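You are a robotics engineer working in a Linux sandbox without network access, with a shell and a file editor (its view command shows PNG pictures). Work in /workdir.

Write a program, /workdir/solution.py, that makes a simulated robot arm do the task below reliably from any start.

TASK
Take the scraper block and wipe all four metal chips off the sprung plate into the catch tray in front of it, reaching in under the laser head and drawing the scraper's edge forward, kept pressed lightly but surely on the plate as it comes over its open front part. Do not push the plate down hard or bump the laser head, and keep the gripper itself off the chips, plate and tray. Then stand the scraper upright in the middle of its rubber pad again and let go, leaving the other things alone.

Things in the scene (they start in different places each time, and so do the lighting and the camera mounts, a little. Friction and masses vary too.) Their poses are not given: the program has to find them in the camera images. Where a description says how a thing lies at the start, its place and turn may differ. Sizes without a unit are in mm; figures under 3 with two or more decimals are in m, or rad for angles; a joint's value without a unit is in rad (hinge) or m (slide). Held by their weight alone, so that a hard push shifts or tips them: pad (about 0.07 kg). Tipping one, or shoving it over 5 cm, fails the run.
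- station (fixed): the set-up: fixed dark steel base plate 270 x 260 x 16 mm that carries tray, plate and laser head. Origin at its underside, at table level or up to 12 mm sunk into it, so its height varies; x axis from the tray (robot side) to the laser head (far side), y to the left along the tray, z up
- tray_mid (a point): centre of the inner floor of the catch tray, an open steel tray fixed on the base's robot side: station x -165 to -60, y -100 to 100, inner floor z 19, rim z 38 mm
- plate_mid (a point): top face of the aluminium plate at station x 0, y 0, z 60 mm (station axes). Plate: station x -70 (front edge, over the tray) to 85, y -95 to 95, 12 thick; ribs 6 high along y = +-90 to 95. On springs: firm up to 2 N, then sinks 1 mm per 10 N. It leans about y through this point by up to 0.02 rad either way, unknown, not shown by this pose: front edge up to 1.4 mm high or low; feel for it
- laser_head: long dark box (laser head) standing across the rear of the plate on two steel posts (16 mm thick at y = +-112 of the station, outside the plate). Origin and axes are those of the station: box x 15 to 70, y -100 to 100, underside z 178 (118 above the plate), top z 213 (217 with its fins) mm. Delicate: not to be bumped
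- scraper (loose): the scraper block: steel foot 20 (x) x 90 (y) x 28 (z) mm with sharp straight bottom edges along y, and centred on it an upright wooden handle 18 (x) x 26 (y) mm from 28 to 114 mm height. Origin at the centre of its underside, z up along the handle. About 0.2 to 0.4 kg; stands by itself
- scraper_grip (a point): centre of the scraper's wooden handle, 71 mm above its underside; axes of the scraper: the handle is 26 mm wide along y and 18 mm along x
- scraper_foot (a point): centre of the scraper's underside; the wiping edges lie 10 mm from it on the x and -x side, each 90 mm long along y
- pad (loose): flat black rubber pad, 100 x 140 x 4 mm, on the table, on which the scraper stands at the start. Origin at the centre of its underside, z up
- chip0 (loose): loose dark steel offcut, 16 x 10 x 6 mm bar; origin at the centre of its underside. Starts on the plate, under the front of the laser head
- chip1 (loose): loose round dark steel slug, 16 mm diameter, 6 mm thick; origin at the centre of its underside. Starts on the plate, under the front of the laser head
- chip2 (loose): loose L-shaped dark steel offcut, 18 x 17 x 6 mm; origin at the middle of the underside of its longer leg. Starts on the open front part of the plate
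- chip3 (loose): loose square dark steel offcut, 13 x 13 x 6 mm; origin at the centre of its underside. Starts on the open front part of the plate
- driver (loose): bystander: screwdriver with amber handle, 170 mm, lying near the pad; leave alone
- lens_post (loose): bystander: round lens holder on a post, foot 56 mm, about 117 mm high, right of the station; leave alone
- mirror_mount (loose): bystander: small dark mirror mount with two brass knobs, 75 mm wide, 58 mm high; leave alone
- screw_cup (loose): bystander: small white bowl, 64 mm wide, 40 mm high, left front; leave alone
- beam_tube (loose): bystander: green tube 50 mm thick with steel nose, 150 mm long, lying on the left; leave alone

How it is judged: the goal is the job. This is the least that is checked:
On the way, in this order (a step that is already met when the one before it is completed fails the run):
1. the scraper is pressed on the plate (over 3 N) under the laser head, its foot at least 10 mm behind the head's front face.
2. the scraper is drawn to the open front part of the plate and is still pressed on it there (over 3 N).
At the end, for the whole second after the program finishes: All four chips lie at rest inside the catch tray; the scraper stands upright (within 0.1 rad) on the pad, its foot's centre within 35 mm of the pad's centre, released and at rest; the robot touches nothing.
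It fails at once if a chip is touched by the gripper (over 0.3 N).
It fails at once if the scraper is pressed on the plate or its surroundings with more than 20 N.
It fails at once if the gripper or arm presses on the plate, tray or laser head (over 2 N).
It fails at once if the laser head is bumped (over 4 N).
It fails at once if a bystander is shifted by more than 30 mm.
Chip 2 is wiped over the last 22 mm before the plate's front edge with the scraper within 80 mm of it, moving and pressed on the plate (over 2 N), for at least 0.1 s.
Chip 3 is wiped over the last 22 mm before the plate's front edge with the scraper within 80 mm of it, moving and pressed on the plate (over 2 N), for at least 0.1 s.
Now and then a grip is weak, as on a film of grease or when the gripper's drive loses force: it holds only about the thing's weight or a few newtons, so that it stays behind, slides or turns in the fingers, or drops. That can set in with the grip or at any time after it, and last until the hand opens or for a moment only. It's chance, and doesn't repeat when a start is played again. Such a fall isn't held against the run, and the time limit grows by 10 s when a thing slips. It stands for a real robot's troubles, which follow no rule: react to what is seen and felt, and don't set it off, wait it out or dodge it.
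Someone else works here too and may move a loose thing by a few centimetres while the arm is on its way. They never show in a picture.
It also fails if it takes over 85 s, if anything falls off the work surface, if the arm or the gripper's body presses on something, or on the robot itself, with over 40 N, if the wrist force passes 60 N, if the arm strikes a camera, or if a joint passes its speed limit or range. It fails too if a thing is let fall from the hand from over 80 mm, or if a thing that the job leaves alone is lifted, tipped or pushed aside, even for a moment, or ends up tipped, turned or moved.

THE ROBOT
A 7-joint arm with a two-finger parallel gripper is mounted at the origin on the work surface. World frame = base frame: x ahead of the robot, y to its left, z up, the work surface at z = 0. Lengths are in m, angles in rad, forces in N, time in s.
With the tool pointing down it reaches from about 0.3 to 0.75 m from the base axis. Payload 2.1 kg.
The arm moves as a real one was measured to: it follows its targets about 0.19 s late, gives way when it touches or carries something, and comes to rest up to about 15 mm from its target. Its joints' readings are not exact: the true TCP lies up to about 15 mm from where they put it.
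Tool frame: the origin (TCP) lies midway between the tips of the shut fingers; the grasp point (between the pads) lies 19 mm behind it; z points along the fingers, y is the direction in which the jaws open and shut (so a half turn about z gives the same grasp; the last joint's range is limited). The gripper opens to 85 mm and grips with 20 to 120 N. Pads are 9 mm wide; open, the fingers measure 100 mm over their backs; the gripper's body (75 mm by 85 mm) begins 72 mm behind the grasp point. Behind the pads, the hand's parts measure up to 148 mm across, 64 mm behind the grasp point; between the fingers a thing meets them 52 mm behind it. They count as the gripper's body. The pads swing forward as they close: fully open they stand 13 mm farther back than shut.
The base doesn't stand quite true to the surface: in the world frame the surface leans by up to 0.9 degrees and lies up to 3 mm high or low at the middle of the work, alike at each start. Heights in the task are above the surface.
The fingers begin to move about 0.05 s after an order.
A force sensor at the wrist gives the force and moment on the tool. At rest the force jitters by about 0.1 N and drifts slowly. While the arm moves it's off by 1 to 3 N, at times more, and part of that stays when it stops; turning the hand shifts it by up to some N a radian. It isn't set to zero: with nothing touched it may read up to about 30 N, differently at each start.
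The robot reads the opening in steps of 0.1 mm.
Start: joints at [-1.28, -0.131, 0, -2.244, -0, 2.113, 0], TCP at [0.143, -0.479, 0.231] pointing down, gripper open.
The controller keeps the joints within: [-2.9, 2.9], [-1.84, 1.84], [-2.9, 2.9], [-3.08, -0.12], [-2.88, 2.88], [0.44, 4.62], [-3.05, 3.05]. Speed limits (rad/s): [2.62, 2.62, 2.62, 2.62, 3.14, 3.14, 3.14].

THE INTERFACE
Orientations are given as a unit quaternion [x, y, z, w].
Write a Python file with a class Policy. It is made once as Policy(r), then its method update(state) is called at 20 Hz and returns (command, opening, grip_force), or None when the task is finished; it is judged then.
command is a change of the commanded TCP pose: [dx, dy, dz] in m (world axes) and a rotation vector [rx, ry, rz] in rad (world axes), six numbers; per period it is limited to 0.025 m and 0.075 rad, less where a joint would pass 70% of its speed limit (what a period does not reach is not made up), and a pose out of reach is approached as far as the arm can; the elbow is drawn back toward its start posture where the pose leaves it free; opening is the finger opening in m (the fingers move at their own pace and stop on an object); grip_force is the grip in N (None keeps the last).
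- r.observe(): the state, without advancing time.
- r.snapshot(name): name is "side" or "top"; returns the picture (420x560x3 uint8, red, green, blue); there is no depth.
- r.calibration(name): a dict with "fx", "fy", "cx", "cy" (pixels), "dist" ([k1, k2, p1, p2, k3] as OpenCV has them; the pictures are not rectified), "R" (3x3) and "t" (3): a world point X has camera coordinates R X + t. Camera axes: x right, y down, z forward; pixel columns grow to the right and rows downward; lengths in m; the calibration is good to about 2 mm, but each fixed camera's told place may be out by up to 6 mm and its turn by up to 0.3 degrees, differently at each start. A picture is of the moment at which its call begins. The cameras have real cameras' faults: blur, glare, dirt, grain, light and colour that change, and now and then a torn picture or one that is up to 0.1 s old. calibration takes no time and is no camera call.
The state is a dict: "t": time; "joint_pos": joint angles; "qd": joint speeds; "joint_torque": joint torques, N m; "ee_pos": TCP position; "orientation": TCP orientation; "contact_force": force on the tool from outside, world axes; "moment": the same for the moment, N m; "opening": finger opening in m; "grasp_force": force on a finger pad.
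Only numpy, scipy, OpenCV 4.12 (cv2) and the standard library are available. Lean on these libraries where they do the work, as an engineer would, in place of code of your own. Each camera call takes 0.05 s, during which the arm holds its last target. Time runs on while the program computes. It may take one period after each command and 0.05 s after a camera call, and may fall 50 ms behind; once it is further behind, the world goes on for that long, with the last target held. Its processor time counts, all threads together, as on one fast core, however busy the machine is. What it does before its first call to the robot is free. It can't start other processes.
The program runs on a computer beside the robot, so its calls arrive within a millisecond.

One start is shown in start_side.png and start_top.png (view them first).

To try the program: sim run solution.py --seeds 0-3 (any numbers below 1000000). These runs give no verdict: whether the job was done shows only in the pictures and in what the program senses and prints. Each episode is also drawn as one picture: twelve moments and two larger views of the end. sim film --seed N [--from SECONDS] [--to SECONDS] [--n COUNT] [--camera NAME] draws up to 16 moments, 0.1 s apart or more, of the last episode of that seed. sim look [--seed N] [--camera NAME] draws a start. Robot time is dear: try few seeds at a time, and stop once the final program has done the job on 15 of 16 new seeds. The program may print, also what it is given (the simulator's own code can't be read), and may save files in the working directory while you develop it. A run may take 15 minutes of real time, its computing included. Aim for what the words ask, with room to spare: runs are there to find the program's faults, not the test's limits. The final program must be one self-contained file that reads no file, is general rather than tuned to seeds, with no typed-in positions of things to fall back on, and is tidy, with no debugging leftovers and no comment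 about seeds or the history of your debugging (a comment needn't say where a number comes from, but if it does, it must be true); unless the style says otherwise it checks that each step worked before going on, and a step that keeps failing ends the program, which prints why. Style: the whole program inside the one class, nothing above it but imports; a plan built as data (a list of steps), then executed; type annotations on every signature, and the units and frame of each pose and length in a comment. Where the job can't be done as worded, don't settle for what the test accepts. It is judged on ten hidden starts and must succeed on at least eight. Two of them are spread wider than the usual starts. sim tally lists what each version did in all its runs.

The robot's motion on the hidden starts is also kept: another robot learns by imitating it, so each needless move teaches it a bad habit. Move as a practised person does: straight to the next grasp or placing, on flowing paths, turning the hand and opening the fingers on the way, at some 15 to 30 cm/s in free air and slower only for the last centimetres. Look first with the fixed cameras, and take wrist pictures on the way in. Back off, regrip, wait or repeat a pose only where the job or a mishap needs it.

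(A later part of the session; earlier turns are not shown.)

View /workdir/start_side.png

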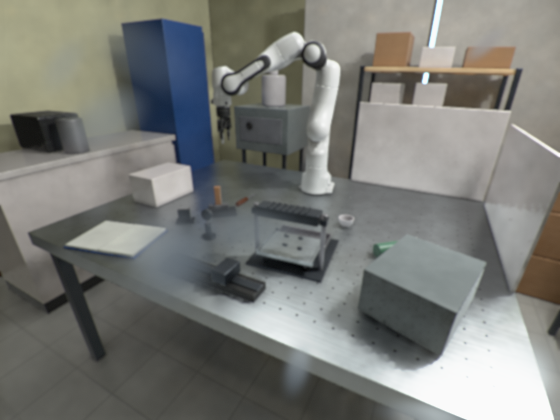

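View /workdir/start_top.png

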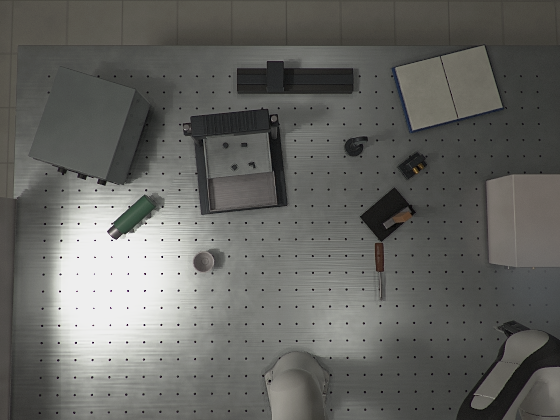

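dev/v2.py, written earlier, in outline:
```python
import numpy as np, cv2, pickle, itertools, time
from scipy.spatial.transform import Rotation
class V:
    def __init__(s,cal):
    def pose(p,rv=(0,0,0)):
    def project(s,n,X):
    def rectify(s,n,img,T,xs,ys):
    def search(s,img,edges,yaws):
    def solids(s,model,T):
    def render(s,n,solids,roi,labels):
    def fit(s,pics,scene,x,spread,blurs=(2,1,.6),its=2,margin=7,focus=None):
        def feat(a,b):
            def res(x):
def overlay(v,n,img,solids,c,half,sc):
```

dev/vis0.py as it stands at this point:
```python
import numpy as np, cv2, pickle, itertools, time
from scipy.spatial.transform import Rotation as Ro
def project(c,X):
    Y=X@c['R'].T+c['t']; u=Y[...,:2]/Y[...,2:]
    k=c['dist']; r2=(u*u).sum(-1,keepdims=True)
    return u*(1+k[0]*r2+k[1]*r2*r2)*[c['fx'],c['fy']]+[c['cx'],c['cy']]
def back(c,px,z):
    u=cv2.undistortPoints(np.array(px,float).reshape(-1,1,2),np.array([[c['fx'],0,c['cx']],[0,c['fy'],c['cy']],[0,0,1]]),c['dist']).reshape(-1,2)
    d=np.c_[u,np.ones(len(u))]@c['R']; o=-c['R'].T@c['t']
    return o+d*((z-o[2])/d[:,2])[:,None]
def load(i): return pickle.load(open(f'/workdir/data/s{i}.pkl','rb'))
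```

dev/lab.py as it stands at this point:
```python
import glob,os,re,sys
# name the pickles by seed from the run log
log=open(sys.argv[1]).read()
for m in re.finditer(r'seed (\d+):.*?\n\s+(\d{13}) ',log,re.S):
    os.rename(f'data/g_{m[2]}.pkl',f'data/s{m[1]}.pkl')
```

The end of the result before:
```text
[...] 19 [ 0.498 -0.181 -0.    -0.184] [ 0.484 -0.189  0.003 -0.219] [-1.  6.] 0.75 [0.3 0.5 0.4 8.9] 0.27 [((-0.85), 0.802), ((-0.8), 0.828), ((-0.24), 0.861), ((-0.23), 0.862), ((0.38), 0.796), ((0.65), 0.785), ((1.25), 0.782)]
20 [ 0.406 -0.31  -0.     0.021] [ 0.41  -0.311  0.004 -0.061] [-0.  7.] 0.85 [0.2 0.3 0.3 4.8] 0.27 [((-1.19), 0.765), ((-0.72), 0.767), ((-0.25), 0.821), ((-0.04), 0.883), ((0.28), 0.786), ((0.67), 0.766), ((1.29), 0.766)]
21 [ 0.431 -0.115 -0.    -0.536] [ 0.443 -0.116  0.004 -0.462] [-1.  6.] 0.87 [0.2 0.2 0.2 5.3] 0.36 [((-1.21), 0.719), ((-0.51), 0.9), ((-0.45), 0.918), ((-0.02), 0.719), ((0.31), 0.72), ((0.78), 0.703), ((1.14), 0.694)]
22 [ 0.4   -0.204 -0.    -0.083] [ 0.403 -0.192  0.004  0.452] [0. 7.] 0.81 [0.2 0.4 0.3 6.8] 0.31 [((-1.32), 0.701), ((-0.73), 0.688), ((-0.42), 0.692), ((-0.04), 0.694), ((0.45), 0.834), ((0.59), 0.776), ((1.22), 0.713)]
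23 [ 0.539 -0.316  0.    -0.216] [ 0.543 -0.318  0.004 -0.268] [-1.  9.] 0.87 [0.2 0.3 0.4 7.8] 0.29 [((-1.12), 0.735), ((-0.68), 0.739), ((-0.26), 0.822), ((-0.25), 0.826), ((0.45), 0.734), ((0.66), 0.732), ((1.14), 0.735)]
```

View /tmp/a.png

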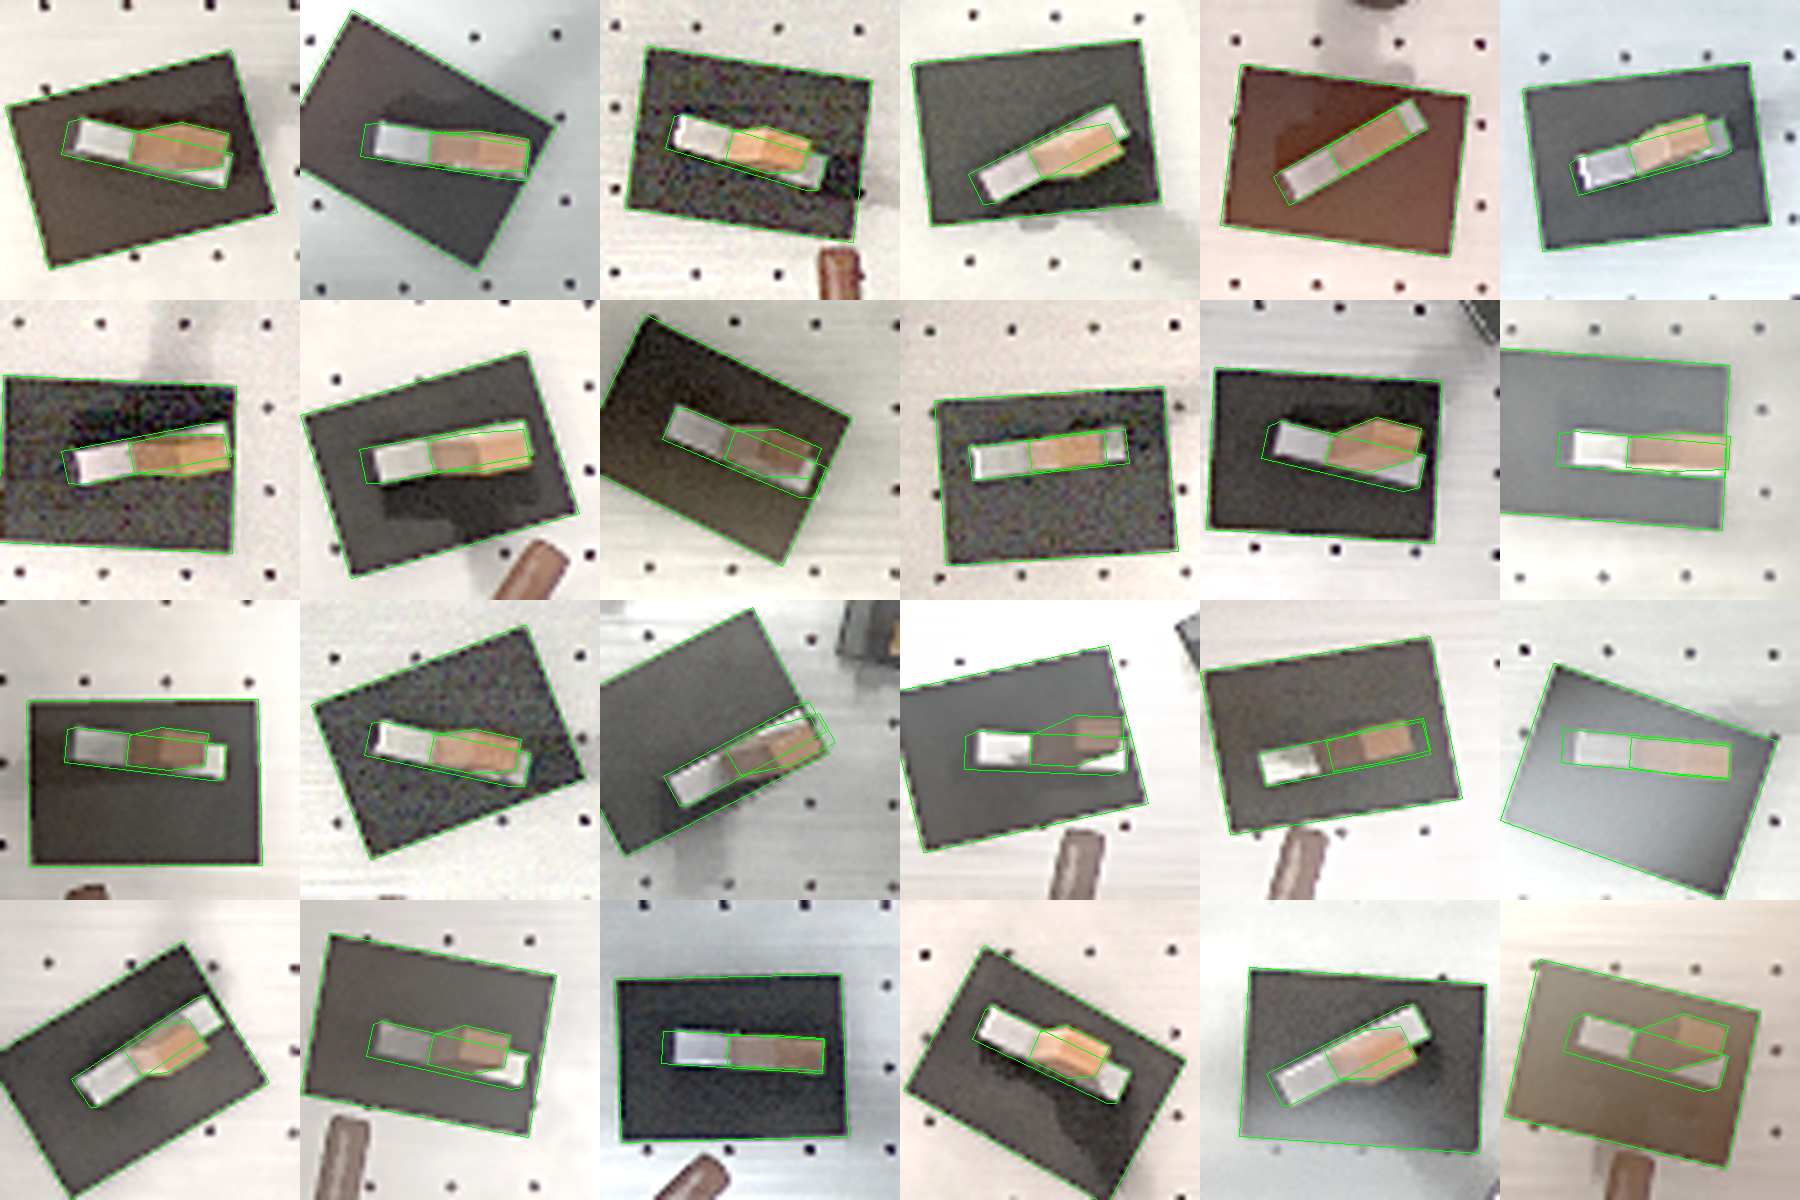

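```bash
cd /workdir/dev; cat > t4.py <<'E'
from v2 import *
from scipy import ndimage
A=[]
for i in range(24):
    d=pickle.load(open(f'../data/s{i}.pkl','rb'));v=V(d['cal']);top=np.median(d['top'],0).astype('f4');side=np.median(d['side'],0).astype('f4')
    a=v.search(top,v.STATION_EDGES,np.arange(-.6,.61,.06))
    sc=lambda x:v.solids(v.STATION,v.pose(x[:3],(0,0,x[3])))
    x,q,e=v.fit({'top':top},sc,[a[1],a[2],-.006,a[3]],[.02,.02,.0005,.1],blurs=(1.5,.7))
    xs_,qs,es=v.fit({'side':side},lambda y:sc([*y,x[3]]),x[:3],[.008,.008,.008],blurs=(2,1))
    T=v.pose(x[:3],(0,0,x[3]));eye=(np.linalg.inv(T)@[*v.eye['top'],1])[:3]
    lim=.015+(.015-eye[0])*(.178-.064)/(eye[2]-.178)
    out=[]
    for n,TT,x1 in(('top',T,lim-.003),('side',v.pose(xs_,(0,0,x[3])),.075)):
      xs=np.arange(-.066,x1,.002);ys=np.arange(-.084,.085,.002)
      g=v.rectify(n,(top if n=='top' else side).mean(2),TT@v.pose((0,0,.064)),xs,ys)
      bg=ndimage.median_filter(g,(15,21),mode='reflect');dk=cv2.GaussianBlur(1-g/bg,(0,0),2)
      pk=np.argwhere((dk==ndimage.maximum_filter(dk,9))&(dk>.02));pk=sorted(pk,key=lambda k:-dk[tuple(k)])[:6]
      print(i,n,round(lim*1e3),[(round(xs[a]*1e3),round(ys[b]*1e3),round(float(dk[a,b]),2)) for a,b in pk],((xs_-x[:3])*1e3).round() if n=='side' else '')
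E
OMP_NUM_THREADS=1 python3 t4.py
cat > t5.py <<'E'
from vis0 import *
from scipy.optimize import least_squares
log,pics,cal=pickle.load(open('../data/exp1.pkl','rb'))
t=np.array([l[0]['t'] for l in log]);u=np.array([l[1] for l in log]);y=np.array([l[0]['ee_pos'] for l in log])
def f(p):
    a=u[0].copy();b=a.copy();o=[]
    for k in range(len(t)):
        dt=t[k]-t[k-1] if k else 0
        for _ in range(int(round(dt/.01))):
            a+=(u[k]-a)*(1-np.exp(-.01/p[0]));b+=(a-b)*(1-np.exp(-.01/p[1]))
        o.append(b.copy())
    return (np.array(o)-y).ravel()
s=least_squares(f,[.05,.12]);print(s.x,s.fun.std())
E
python3 t5.py
```

```text
0 top 36 [(26, -60, 0.42), (26, 42, 0.3), (-44, -52, 0.24), (-34, 46, 0.14), (-8, 84, 0.02)] 
0 side 36 [(26, 46, 0.36), (-30, 50, 0.32), (26, -54, 0.28), (-40, -44, 0.26), (-66, 38, 0.15), (-66, 4, 0.12)] [-3. -4.  2.]
1 top 46 [(20, -56, 0.48), (22, 38, 0.47), (-26, -32, 0.46), (-42, 22, 0.45), (14, 84, 0.03), (-6, 50, 0.02)] 
1 side 46 [(24, 34, 0.33), (24, -60, 0.29), (-34, 20, 0.28), (-20, -36, 0.27), (-66, -54, 0.14), (-14, 84, 0.14)] [-2. -7.  4.]
2 top 37 [(18, -34, 0.61), (32, 48, 0.58), (-36, 40, 0.58), (-22, -36, 0.54), (32, -10, 0.1), (16, 84, 0.05)] 
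2 side 37 [(26, 46, 0.31), (-20, -32, 0.28), (18, -32, 0.24), (-32, 40, 0.2), (-66, -42, 0.08), (-66, -60, 0.08)] [4. 3. 2.]
3 top 42 [(2, -18, 0.57), (-40, 12, 0.47), (24, 56, 0.4), (-32, -54, 0.4), (-4, 6, 0.06), (26, 84, 0.04)] 
3 side 42 [(4, -16, 0.42), (26, 60, 0.41), (-36, 16, 0.36), (-26, -50, 0.33), (-66, 78, 0.08), (-66, -38, 0.07)] [-6.  3. -3.]
4 top 41 [(26, 58, 0.61), (-38, 26, 0.56), (16, -28, 0.54), (-22, -20, 0.53), (36, -70, 0.05)] 
4 side 41 [(-24, 84, 0.37), (-66, 68, 0.31), (28, 58, 0.31), (-34, 26, 0.27), (-18, -22, 0.23), (20, -28, 0.23)] [ 6. -2. 11.]
5 top 41 [(-22, 22, 0.58), (-16, 60, 0.54), (-30, -26, 0.53), (22, -56, 0.51), (26, 84, 0.04), (2, 84, 0.03)] 
5 side 41 [(-22, 24, 0.34), (-16, 62, 0.33), (18, -54, 0.32), (-28, -24, 0.28), (-66, -18, 0.12), (-66, 40, 0.11)] [ 3. -4.  9.]
6 top 35 [(10, 28, 0.62), (-48, 32, 0.58), (-26, -12, 0.56), (-8, -46, 0.47), (16, 84, 0.04), (-44, -78, 0.02)] 
6 side 35 [(14, 32, 0.33), (-2, -40, 0.31), (-18, -6, 0.27), (-36, 38, 0.25), (-32, 84, 0.23), (-66, -20, 0.19)] [2. 6. 3.]
7 top 38 [(26, 52, 0.59), (-36, -48, 0.54), (-32, 16, 0.53), (10, -36, 0.53), (-66, 20, 0.05), (20, -74, 0.03)] 
7 side 38 [(26, 54, 0.33), (10, -34, 0.3), (-32, 18, 0.29), (-34, -46, 0.26), (-66, 44, 0.08), (-66, -84, 0.08)] [ 5. -1.  8.]
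8 top 40 [(-46, 28, 0.66), (4, 22, 0.65), (-4, -56, 0.63), (-18, -24, 0.57), (22, -84, 0.06), (-66, 84, 0.04)] 
8 side 40 [(10, 26, 0.32), (2, -52, 0.31), (-14, -20, 0.3), (-38, 30, 0.27), (-66, 24, 0.22), (-66, -64, 0.18)] [-6. -4.  6.]
9 top 43 [(16, 48, 0.53), (-32, 42, 0.53), (10, -28, 0.51), (-40, -52, 0.47), (-2, 84, 0.03), (22, -84, 0.03)] 
9 side 43 [(14, 50, 0.34), (8, -24, 0.31), (-32, 44, 0.3), (-38, -48, 0.25), (-66, -84, 0.09), (-66, -54, 0.08)] [ 2. -2.  3.]
10 top 44 [(-18, -2, 0.55), (-50, 30, 0.54), (24, -26, 0.51), (-36, -44, 0.48), (6, 84, 0.04), (2, 54, 0.03)] 
10 side 44 [(22, -24, 0.32), (-18, -2, 0.3), (-46, 32, 0.27), (-34, -46, 0.25), (-66, -72, 0.1), (-66, 70, 0.09)] [ 5.  5. 12.]
11 top 29 [(-22, 40, 0.41), (24, 56, 0.4), (-4, -16, 0.37), (-34, -58, 0.36), (24, -16, 0.04), (24, -38, 0.02)] 
11 side 29 [(8, -10, 0.18), (-66, -56, 0.18), (-22, -50, 0.16), (28, 62, 0.16), (-12, 46, 0.15), (-66, 52, 0.14)] [  0. -14.  -0.]
12 top 37 [(-46, 50, 0.58), (16, 58, 0.56), (-36, -24, 0.54), (8, -48, 0.5), (32, -80, 0.05), (32, 18, 0.05)] 
12 side 37 [(20, 60, 0.35), (-40, 52, 0.3), (14, -46, 0.28), (-28, -22, 0.27), (-66, -42, 0.14), (34, -84, 0.07)] [-1. -4.  3.]
13 top 43 [(-44, 8, 0.49), (-4, -2, 0.45), (-24, -44, 0.45), (12, 52, 0.43), (40, 12, 0.06), (40, -8, 0.06)] 
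13 side 43 [(0, -2, 0.36), (16, 52, 0.36), (-18, -42, 0.34), (-38, 10, 0.31), (-66, -84, 0.12), (-66, -50, 0.08)] [-13.  -6.   5.]
14 top 41 [(20, -30, 0.44), (14, 46, 0.44), (-40, -28, 0.39), (-38, 38, 0.39), (-22, -64, 0.07), (18, -84, 0.06)] 
14 side 41 [(14, 46, 0.28), (-30, 40, 0.26), (-34, -26, 0.2), (22, -32, 0.2), (-66, -84, 0.07), (66, -84, 0.04)] [ 1. -8.  4.]
15 top 43 [(16, 30, 0.62), (20, -22, 0.51), (-46, 50, 0.51), (-30, -10, 0.48), (28, -84, 0.11), (-2, -42, 0.08)] 
15 side 43 [(20, -20, 0.4), (18, 30, 0.38), (-24, -6, 0.26), (-38, 50, 0.18), (-66, -42, 0.09), (-22, -84, 0.05)] [-2.  1.  3.]
16 top 44 [(18, 28, 0.57), (-50, 38, 0.56), (-52, -44, 0.52), (-8, -20, 0.51), (32, -84, 0.03), (-2, -84, 0.03)] 
16 side 44 [(26, 30, 0.33), (0, -18, 0.29), (-40, -40, 0.25), (-6, 84, 0.24), (-40, 40, 0.22), (-34, 70, 0.17)] [-4. -7. -4.]
17 top 44 [(18, 30, 0.6), (-32, 46, 0.55), (20, -26, 0.52), (-36, -36, 0.52), (-26, 84, 0.03), (4, 62, 0.02)] 
17 side 44 [(22, 30, 0.36), (24, -24, 0.32), (-24, 48, 0.31), (-28, -32, 0.29), (-20, 84, 0.19), (-66, -52, 0.14)] [ -1. -10.   4.]
18 top 39 [(20, 46, 0.53), (26, -24, 0.51), (-34, 50, 0.48), (-42, -34, 0.48), (4, -74, 0.02), (-12, -84, 0.02)] 
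18 side 39 [(28, 54, 0.27), (32, -18, 0.21), (-34, -24, 0.2), (-66, 56, 0.17), (-50, 62, 0.17), (-28, 60, 0.15)] [-1. -1.  3.]
19 top 44 [(22, 50, 0.59), (10, -54, 0.57), (-44, 22, 0.57), (-34, -26, 0.56), (6, -84, 0.02), (26, -84, 0.02)] 
19 side 44 [(28, 50, 0.37), (16, -54, 0.35), (-34, 24, 0.32), (-26, -26, 0.31), (-66, 68, 0.17), (-66, -60, 0.15)] [-4. -9. -2.]
20 top 32 [(28, 22, 0.61), (-20, -16, 0.49), (-48, 22, 0.47), (16, -56, 0.4), (0, 84, 0.03)] 
20 side 32 [(32, 26, 0.32), (-12, -14, 0.31), (22, -52, 0.29), (-38, 28, 0.26), (-66, -58, 0.24), (-40, 84, 0.22)] [-1. -3. -2.]
21 top 42 [(4, 6, 0.51), (-38, -24, 0.5), (-36, 44, 0.5), (26, -52, 0.49), (-6, -74, 0.05), (6, -84, 0.05)] 
21 side 42 [(-34, 44, 0.26), (-36, -22, 0.23), (4, 6, 0.22), (26, -50, 0.2), (-66, 80, 0.03), (74, -48, 0.03)] [-3. -3.  7.]
22 top 49 [(-42, 34, 0.6), (14, 24, 0.55), (-36, -48, 0.53), (16, -48, 0.49), (4, 84, 0.11), (-44, 64, 0.05)] 
22 side 49 [(-30, -48, 0.35), (-38, 36, 0.34), (20, 26, 0.33), (22, -44, 0.24), (-66, -84, 0.1), (54, -84, 0.03)] [-8. -3.  0.]
23 top 46 [(18, 48, 0.48), (-2, 12, 0.41), (10, -42, 0.38), (-40, -22, 0.36), (-52, 84, 0.04), (-24, 84, 0.03)] 
23 side 46 [(20, 50, 0.39), (-2, 12, 0.37), (-34, -20, 0.34), (12, -40, 0.34), (-34, -84, 0.12), (60, -84, 0.06)] [-7. -5. -2.]
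[0.10986132 0.10986343] 0.0037118756070914417
```

```bash
cd /workdir; cat > solution.py <<'E'
import itertools
from typing import Any, Callable, Iterator

import cv2
import numpy as np
from scipy import ndimage
from scipy.spatial.transform import Rotation


class Policy:
    class Mishap(Exception):
        pass

    DT = 0.05
    STATION = [((-170, 100, -130, 130, 7, 16), "base"), ((-165, -60, -100, 100, 16, 38), "rim"),
               ((-162, -60, -97, 97, 38, 38), "tray"), ((-70, 85, -95, 95, 48, 60), "plate"),
               ((15, 70, -100, 100, 178, 214), "head")]
    PAD = [((-50, 50, -70, 70, 0, 4), "pad")]
    SCRAPER = [((-10, 10, -45, 45, 0, 28), "foot"), ((-9, 9, -13, 13, 28, 114), "handle")]
    STATION_EDGES = [((-165, 130), (10, 130), 10), ((10, -130), (-165, -130), 10),
                     ((70, 100), (70, -100), 207), ((15, -85), (15, 85), 172),
                     ((20, 100), (70, 100), 207), ((70, -100), (20, -100), 207),
                     ((-160, -98), (0, -98), 45), ((0, 98), (-160, 98), 45)]
    PAD_EDGES = [((-50, 70), (50, 70), 2), ((50, 70), (50, -70), 2),
                 ((50, -70), (-50, -70), 2), ((-50, -70), (-50, 70), 2)]
    FACES = np.array([[0, 1, 3, 2], [4, 5, 7, 6], [0, 1, 5, 4], [2, 3, 7, 6], [0, 2, 6, 4], [1, 3, 7, 5]])
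    GRASP = np.array([[0, -1, 0, 0], [-1, 0, 0, 0], [0, 0, -1, 0.072], [0, 0, 0, 1.0]])
    PLATE = 0.060
    PRESS = 9.0

    def __init__(self, r):
        cv2.setNumThreads(1)
        self.r = r
        self.cal = {n: r.calibration(n) for n in ("top", "side")}
        self.eye = {n: -c["R"].T @ c["t"] for n, c in self.cal.items()}
        self.state = r.observe()
        self.bias = np.zeros(3)
        self.side_shift = np.zeros(3)
        self.tip = np.eye(4)
        self.target = self.read()
        self.lagged = [self.target, self.target]
        self.opening, self.grip = 0.085, 100.0
        self.forces = []
        self.program = self.execute()

    def update(self, state):
        self.sense(state)
        command = next(self.program, None)
        return None if command is None else (command, self.opening, self.grip)

    def execute(self):
        self.survey()
        yield from self.grasp()
        yield from self.carry()
        yield from self.wipe()
        yield from self.put_back()

    # ---- geometry
    @staticmethod
    def pose(p=(0, 0, 0), turn=(0, 0, 0)):
        T = np.eye(4)
        T[:3, :3], T[:3, 3] = cv2.Rodrigues(np.array(turn, float))[0], p
        return T

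    @staticmethod
    def gap(to, start):
        return np.r_[to[:3, 3] - start[:3, 3], Rotation.from_matrix(to[:3, :3] @ start[:3, :3].T).as_rotvec()]

    def moved(self, T, d):
        d = np.r_[d, np.zeros(6 - len(d))]
        out = self.pose(turn=d[3:]) @ T
        out[:3, 3] = T[:3, 3] + d[:3]
        return out

    def upright(self, x):
        return self.pose(x[:3], (0, 0, x[3]))

    # ---- motion
    def read(self):
        T = np.eye(4)
        T[:3, :3], T[:3, 3] = Rotation.from_quat(self.state["orientation"]).as_matrix(), self.state["ee_pos"]
        return T

    def sense(self, state):
        for _ in range(round((state["t"] - self.state["t"]) / 0.025)):
            a = self.moved(self.lagged[0], 0.215 * self.gap(self.target, self.lagged[0]))
            self.lagged = [a, self.moved(self.lagged[1], 0.215 * self.gap(a, self.lagged[1]))]
        self.state = state
        self.forces.append(state["contact_force"])

    def actual(self):
        return self.moved(self.read(), self.bias) @ self.tip

    def aim(self):
        return self.moved(self.target, self.bias) @ self.tip

    def steer(self, goal, pressing=False):
        target = self.moved(goal @ np.linalg.inv(self.tip), -self.bias)
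        error = self.gap(self.lagged[1] @ self.tip, self.read() @ self.tip)
        if pressing:
            error[2] = 0
        fix = 2.5 * self.DT * error
        fix[:3] += np.cross(fix[3:], self.read()[:3, 3] - (self.read() @ self.tip)[:3, 3])
        command = self.gap(target, self.target) + fix
        self.target = target
        return command

    def glide(self, goals, speed=0.28, overlap=0.45):
        start = self.aim()
        legs, begin, span = [], 0.0, 0.0
        for a, b in zip([start, *goals], goals):
            d = self.gap(b, a)
            length, angle = np.linalg.norm(d[:3]), np.linalg.norm(d[3:])
            last, span = span, max(1.5 * length / speed, 1.5 * angle / 1.1, 3.0 * length ** 0.5, 0.3)
            begin += last - overlap * min(last, span)
            legs.append((d, begin, span))
        for t in np.arange(self.DT, begin + span + self.DT, self.DT):
            T = start
            for d, t0, duration in legs:
                u = np.clip((t - t0) / duration, 0, 1)
                T = self.moved(T, d * u * u * (3 - 2 * u))
            yield self.steer(T)

    def settle(self, tolerance=0.002, limit=1.2):
        goal = self.aim()
        for _ in range(round(limit / self.DT)):
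            if np.linalg.norm(self.gap(goal, self.actual())[:3]) < tolerance:
                return
            yield self.steer(goal)

    def force(self, n=1):
        return np.mean(self.forces[-n:], 0)

    # ---- vision
    def look(self, name, count=1):
        pictures = [self.r.snapshot(name) for _ in range(count)]
        if count == 3:
            a, b, c = pictures
            return np.maximum(np.minimum(a, b), np.minimum(np.maximum(a, b), c)).astype("f4")
        return pictures[0].astype("f4")

    def project(self, name, X):
        c = self.cal[name]
        Y = (X + self.side_shift if name == "side" else X) @ c["R"].T + c["t"]
        u = Y[..., :2] / Y[..., 2:]
        r2 = (u * u).sum(-1, keepdims=True)
        return u * (1 + c["dist"][0] * r2 + c["dist"][1] * r2 * r2) * (c["fx"], c["fy"]) + (c["cx"], c["cy"])

    def rectify(self, name, image, T, xs, ys):
        X = np.stack(np.meshgrid(xs, ys, indexing="ij"), -1) @ T[:3, :2].T + T[:3, 3]
        return cv2.remap(image, self.project(name, X).astype("f4"), None, cv2.INTER_LINEAR, borderMode=cv2.BORDER_REPLICATE)

    def search(self, image, edges, yaws):
        cell, rim = 0.005, 45
        xs, ys = np.arange(-0.05, 1.05, cell), np.arange(-0.8, 0.7, cell)
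        grey = cv2.GaussianBlur(np.log(image.mean(2) + 8), (0, 0), 1.2)
        maps = {z: self.rectify("top", grey, self.pose((0, 0, z / 1e3)), xs, ys) for z in {e[2] for e in edges}}
        best = (-1.0,)
        for yaw in yaws:
            R, total = self.pose(turn=(0, 0, yaw))[:2, :2], 0
            for a, b, z in edges:
                P = np.linspace(a, b, 9)[1:-1] @ R.T / 1e3 / cell
                d = P[-1] - P[0]
                out = np.array([-d[1], d[0]]) * 1.6 / np.hypot(*d)
                light, dark = (sum(maps[z][rim + i:i - rim, rim + j:j - rim] for i, j in np.rint(Q).astype(int)) for Q in (P + out, P - out))
                total = total + np.sqrt(np.clip((light - dark) / len(P), 0, 1))
            i, j = np.unravel_index(total.argmax(), total.shape)
            best = max(best, (total[i, j] / len(edges), xs[i + rim], ys[j + rim], yaw))
        return best

    def solids(self, model, T):
        return [(np.array(list(itertools.product(b[0:2], b[2:4], b[4:6]))) / 1e3 @ T[:3, :3].T + T[:3, 3], label) for b, label in model]

    def hand_solids(self):
        a = self.state["opening"] * 500
        back = 57 - np.sqrt(57 ** 2 - (a - 5.5) ** 2)
        knuckle = np.array([59 + 0.1 * a, -104 - 0.5 * a])
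        bars = [((a + 3.5, -back), (a + 3.5, -17 - back), 3.5, 4.5, "finger"),
                ((a + 3.5, -17 - back), (a + 3.5, -52 - back), 3.5, 9, "finger"),
                ((a + 10, -22 - back), (a + 10, -55 - back), 3, 7, "hand"),
                ((a + 8, -52 - back), (13.5, -120), 6.5, 16, "hand"),
                ((a + 8, -60 - back), (a + 27, -67 - back), 5, 7, "hand"),
                ((a + 25, -60 - back), knuckle - (0, 4), 6.5, 12, "hand"),
                (knuckle, (35, -122), 5, 6, "hand"),
                ((0, -100), (32, -130), 14, 15, "hand")]
        parts = []
        for p, q, width, depth, label in bars:
            d = np.subtract(q, p)
            T = self.pose((0, p[0] / 1e3, p[1] / 1e3), (np.arctan2(d[1], d[0]), 0, 0))
            (corners, _), = self.solids([((-depth, depth, 0, np.hypot(*d), -width, width), label)], T)
            parts += [(corners, label), (corners * (1, -1, 1), label)]
        for turn in np.arange(4) * np.pi / 4:
            parts += self.solids([((-36, 36, -15, 15, -190, -137), "hand")], self.pose(turn=(0, 0, turn)))
        return parts

    def render(self, name, solids, roi, backdrop):
        x0, y0, x1, y1 = roi
        canvas = np.zeros(((y1 - y0) * 4, (x1 - x0) * 4), "u1")
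        C = np.array([corners for corners, _ in solids])
        U = np.rint(((self.project(name, C) - (x0, y0) + 0.5) * 4 - 0.5) * 16).astype("i4")
        middles = C[:, self.FACES].mean(2)
        facing = ((middles - C.mean(1)[:, None]) * (self.eye[name] - middles)).sum(-1) >= 0
        colours = {(None, 0): 0}
        for k, (_, label) in enumerate(solids):
            for f in np.flatnonzero(facing[k]):
                key = (label, f if label in ("foot", "handle", "head") else 0)
                cv2.fillConvexPoly(canvas, U[k, self.FACES[f]], colours.setdefault(key, len(colours)), 8, 4)
        layers = np.stack([cv2.resize(cv2.compare(canvas, k, cv2.CMP_EQ), (x1 - x0, y1 - y0), interpolation=cv2.INTER_AREA)
                           for k in range(len(colours))], -1).astype("f4") / 255
        if name == "side":
            layers = cv2.GaussianBlur(layers, (0, 0), 1.1)
        if backdrop is None:
            return layers
        return np.dstack([layers[..., 1:], layers[..., :1] * backdrop[y0:y1, x0:x1] / 128])

    def fit(self, pictures, scene, guess, spread, blurs=(1.5, 1.5, 0.7, 0.7), focus=None, backdrop=False):
        guess, spread = np.array(guess, float), np.array(spread, float)
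        x = guess.copy()
        probe = np.where(spread > 0.03, 0.02, 0.0012)
        rois = {}
        for n in pictures:
            U = self.project(n, np.vstack([c for c, label in scene(x, n) if label and (focus is None or label in focus[n])]))
            rois[n] = (*np.clip(U.min(0) - 7, 0, (550, 410)).astype(int), *np.clip(U.max(0) + 8, 10, (560, 420)).astype(int))

        def slopes(a, blur):
            a = cv2.GaussianBlur(a, (0, 0), blur).reshape(*a.shape[:2], -1)
            return np.concatenate([a[1:, 1:] - a[:-1, :-1], a[1:, :-1] - a[:-1, 1:]]).reshape(-1, a.shape[2])

        def residual(x, n, blur):
            A = slopes(self.render(n, scene(x, n), rois[n], self.backdrop[n] if backdrop else None), blur)
            B = A * weight[n]
            return seen[n] - A @ np.linalg.solve(B.T @ A + 1e-3 * np.eye(A.shape[1], dtype="f4"), B.T @ seen[n])

        weight = dict.fromkeys(pictures, np.float32(1))
        for blur in blurs:
            seen = {n: slopes(pictures[n][y0:y1, x0:x1], blur) for n, (x0, y0, x1, y1) in rois.items()}
            H, g, probe = np.diag(spread ** -2), (x - guess) / spread ** 2, -probe
            for n in pictures:
                e = (residual(x, n, blur) ** 2).sum(1, keepdims=True)
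                weight[n] = 1 / (1 + e / (4 * e.mean() + 1e-6))
                r = residual(x, n, blur)
                scale = np.sqrt(weight[n] / ((weight[n] * r ** 2).mean() + 1e-6)) / (8 * max(blur, 1))
                J = np.stack([((residual(x + d, n, blur) - r) * scale).ravel() / d.sum() for d in np.diag(probe)], 1)
                H, g = H + J.T @ J, g + J.T @ (r * scale).ravel()
            x = x - np.linalg.solve(H, g)
        return x, {n: 1 - (residual(x, n, blurs[-1]) ** 2).sum() / ((seen[n] ** 2).sum() + 1e-6) for n in pictures}

    def survey(self):
        self.backdrop = {n: self.look(n, 3) for n in self.cal}
        top = self.backdrop["top"]
        score, x, y, yaw = self.search(top, self.STATION_EDGES, np.arange(-0.6, 0.61, 0.075))
        x, _ = self.fit({"top": top}, lambda v, n: self.solids(self.STATION, self.upright(v)), (x, y, -0.006, yaw), (0.02, 0.02, 0.0003, 0.1))
        self.station = self.upright(x)
        self.side_shift, _ = self.fit({"side": self.backdrop["side"]}, lambda v, n: self.solids(self.STATION, self.moved(self.station, v)), (0, 0, 0), [0.006] * 3, (2, 2, 1, 1))
        self.find_pad(top)
        self.find_scraper(top)
        self.chips = self.find_chips(top)

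    def find_pad(self, top):
        score, x, y, yaw = self.search(top, self.PAD_EDGES, np.arange(-1.5, 1.6, 0.15))
        x, _ = self.fit({"top": top}, lambda v, n: self.solids(self.PAD, self.upright(v)), (x, y, 0, yaw), (0.02, 0.02, 0.0003, 0.2))
        self.pad = self.upright(x)

    def find_scraper(self, top):
        xs = np.arange(-0.06, 0.061, 0.002)
        red = cv2.GaussianBlur(top[..., 0] - top[..., 1] * top[..., 0].mean() / top[..., 1].mean(), (0, 0), 1.5)
        wood = sum(self.rectify("top", red, self.moved(self.pad, (0, 0, z)), xs, xs) for z in (0.04, 0.06, 0.08, 0.1, 0.118))
        i, j = np.unravel_index(wood.argmax(), wood.shape)
        p = (self.pad @ (xs[i], xs[j], 0.004, 1))[:3]
        pad = self.solids(self.PAD, self.pad)
        scene = lambda v, n: pad + self.solids(self.SCRAPER, self.upright(v))
        spread = (0.02, 0.02, 0.0003, 0.5)
        x, _ = max((self.fit({"top": top}, scene, (*p, yaw), spread, (1.5,) * 3) for yaw in np.arange(-1.2, 1.6, 0.4)), key=lambda f: f[1]["top"])
        x, q = self.fit({"top": top}, scene, x, spread, (1, 1, 0.7, 0.7))
        self.scraper = self.upright(x)

    def find_chips(self, top):
        eye = np.linalg.inv(self.station) @ (*self.eye["top"], 1)
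        seen_to = 0.012 + (0.015 - eye[0]) * 0.114 / (eye[2] - 0.178)
        xs, ys = np.arange(-0.066, seen_to, 0.002), np.arange(-0.084, 0.085, 0.002)
        grey = self.rectify("top", top.mean(2), self.moved(self.station, (0, 0, 0.064)), xs, ys)
        dark = cv2.GaussianBlur(1 - grey / ndimage.median_filter(grey, (15, 21)), (0, 0), 2)
        peaks = np.argwhere((dark == ndimage.maximum_filter(dark, 9)) & (dark > 0.12))
        return np.array([(xs[i], ys[j]) for i, j in sorted(peaks, key=lambda k: -dark[tuple(k)])[:4]]).reshape(-1, 2)

    # ---- steps
    def grasp(self):
        self.opening = 0.06
        grasp = self.scraper @ self.GRASP
        yield from self.glide([self.moved(grasp, (0, 0, 0.07))])
        yield from self.settle(0.004)
        self.look("side"); self.look("top")
        yield from self.glide([grasp])
        yield from self.settle()
        self.zero = self.force(2)
        self.opening = 0.0
        for _ in range(14):
            yield self.steer(grasp)
        self.tip = np.linalg.inv(self.GRASP) @ self.pose((-0.01, 0, 0))
        self.look("side"); self.look("top")

    def edge(self, x, y, height, tilt):
        return self.station @ self.pose((x, y, self.PLATE + height), (0, -tilt, 0))

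    def lane(self):
        lo, hi = self.chips[:, 1].min(), self.chips[:, 1].max()
        y = (lo + hi) / 2 if hi - lo < 0.06 else np.clip(lo + 0.025, -0.036, 0.036)
        x = max(self.chips[abs(self.chips[:, 1] - y) < 0.056, 0].max() + 0.021, 0.028)
        tilt = next(a for a in np.arange(0.5, 1.1, 0.01) if (0.015 - x) * np.cos(a) + 0.1 * np.sin(a) > 0.052)
        return x, y, tilt

    def carry(self):
        x, y, tilt = self.lane()
        yield from self.glide([self.moved(self.aim(), (0, 0, 0.11)), self.edge(-0.06, y, 0.035, tilt)])
        yield from self.settle(0.003)
        self.look("side"); self.look("top")

    def wipe(self):
        for k in range(2):
            x, y, tilt = self.lane()
            x, tilt = x - 0.006, tilt + 0.05
            yield from self.glide([self.edge(x, y, 0.025, tilt)], 0.15)
            yield from self.settle()
            zero, height = self.force(3), 0.025
            self.look("side"); self.look("top")
            while (self.force() - zero)[2] < 2.5 and height > -0.025:
                height -= 0.001
                yield self.steer(self.edge(x, y, height, tilt), True)
            x0, tilt0, speed = x, tilt, 0.0
            for i in range(200):
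                f = (self.force() - zero)[2]
                height += 0.0015 * (f - self.PRESS) * self.DT
                if i > 20:
                    speed = min(speed + 0.004, 0.04)
                x -= speed * self.DT
                if k:
                    tilt = np.interp(x, (-0.07, x0), (0.5, tilt0))
                if x < -0.074 or f > 18:
                    break
                yield self.steer(self.edge(x, y, height, tilt), True)
            yield from self.glide([self.edge(-0.085, y, 0.03, tilt)])
            yield from self.settle(0.004)
            self.look("side")
            self.chips = self.find_chips(self.look("top"))
            print("left", self.chips)
            if not len(self.chips):
                break

    def put_back(self):
        goal = self.scraper.copy()
        goal[:2, 3] = self.pad[:2, 3]
        goal = goal @ self.pose((-0.01, 0, 0))
        yield from self.glide([self.moved(goal, (0, 0, 0.11)), self.moved(goal, (0, 0, 0.015))])
        yield from self.settle(0.004)
        zero = self.force(3)
        while (self.force() - zero)[2] < 2.5 and self.aim()[2, 3] > -0.02:
            yield self.steer(self.moved(self.aim(), (0, 0, -0.001)), True)
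        self.opening = 0.06
        for _ in range(8):
            yield self.steer(self.aim(), True)
        yield from self.glide([self.moved(self.aim(), (0, 0, 0.08))])
E
cat > dev/tail.py <<'E'


import pickle as _pk, time as _tm, sys as _sys
_Base = Policy
class _Rec:
    def __init__(s, r): s.r=r; s.pics=[]; s.p=None
    def observe(s): return s.r.observe()
    def calibration(s,n): return s.r.calibration(n)
    def snapshot(s,n):
        st=s.r.observe(); im=s.r.snapshot(n); s.pics.append((n,st,im,s.p._snap())); return im
class Policy(_Base):
    def __init__(s, r):
        s._rec=_Rec(r); s._rec.p=s; s._log=[]; s._id=int(_tm.time()*1000); print(s._id,'id')
        super().__init__(s._rec)
    def _snap(s):
        return {k:(v.copy() if hasattr(v,'copy') else v) for k,v in s.__dict__.items() if k in('bias','side_shift','tip','station','pad','scraper','chips','target','opening','zero','grip')}
    def _where(s):
        g=s.program;o=[]
        while g is not None and getattr(g,'gi_frame',None) is not None: o.append(g.gi_code.co_name); g=g.gi_yieldfrom
        return '/'.join(o[1:])
    def _dump(s):
        _pk.dump((s._log,s._rec.pics,s.cal),open(f'/workdir/data/g_{s._id}.pkl','wb'))
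    def update(s, st):
        try: o=super().update(st)
        except Exception:
            s._dump(); raise
        s._log.append((st,s._snap(),s._where(),None if o is None else o[0]))
        with open(f'/workdir/data/l_{s._id}.pkl','ab') as f: _pk.dump(s._log[-1],f)
        while s._rec.pics:
            with open(f'/workdir/data/p_{s._id}.pkl','ab') as f: _pk.dump((*s._rec.pics.pop(0),s.cal),f)
        return o
E
cat > dev/go.sh <<'E'
#!/bin/bash
cd /workdir; cat solution.py dev/tail.py > dev/rec.py
sim run dev/rec.py --seeds $1 > /tmp/log 2>&1; cat /tmp/log
python3 - <<'P'
import re,os
for m in re.finditer(r'seed (\d+):.*?\n\s+(\d{13}) id',open('/tmp/log').read(),re.S):
    for k in 'lp':
        if os.path.exists(f'data/{k}_{m[2]}.pkl'): os.rename(f'data/{k}_{m[2]}.pkl',f'data/{k}{m[1]}.pkl')
P
E
chmod +x dev/go.sh
cat > dev/lg.py <<'E'
import pickle,sys,numpy as np
from scipy.spatial.transform import Rotation as Ro
def rd(f):
    o=[]
    with open(f,'rb') as h:
        while True:
            try:o.append(pickle.load(h))
            except Exception:return o
def hand(st):
    T=np.eye(4);T[:3,:3]=Ro.from_quat(st['orientation']).as_matrix();T[:3,3]=st['ee_pos'];return T
if __name__=='__main__':
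  np.set_printoptions(suppress=True,linewidth=200)
  L=rd(f'/workdir/data/l{sys.argv[1]}.pkl');t0,t1,k=(float(a) for a in (sys.argv[2:]+['0','99','2'][len(sys.argv)-2:]))
  for st,s,w,c in L[::int(k)]:
    if not t0<=st['t']<=t1 or 'station' not in s:continue
    S=np.linalg.inv(s['station']);A=hand(st);B=s['target'].copy();A[:3,3]+=s['bias'];B[:3,3]+=s['bias'];A=S@A@s['tip'];B=S@B@s['tip']
    f=lambda a,n=1:' '.join(f'{x:6.{n}f}' for x in a)
    print(f"{st['t']:5.2f} {w[-18:]:18s}",f(A[:3,3]*1e3),'|',f((B-A)[:3,3]*1e3),'|',f(np.degrees(Ro.from_matrix(A[:3,:3]).as_euler('xyz'))),'|F',f(S[:3,:3]@(st['contact_force']-L[0][0]['contact_force'])),f"| {st['opening']*1e3:.1f} {st['grasp_force']:.0f}")
E
dev/go.sh 1; python3 dev/lg.py 1
```

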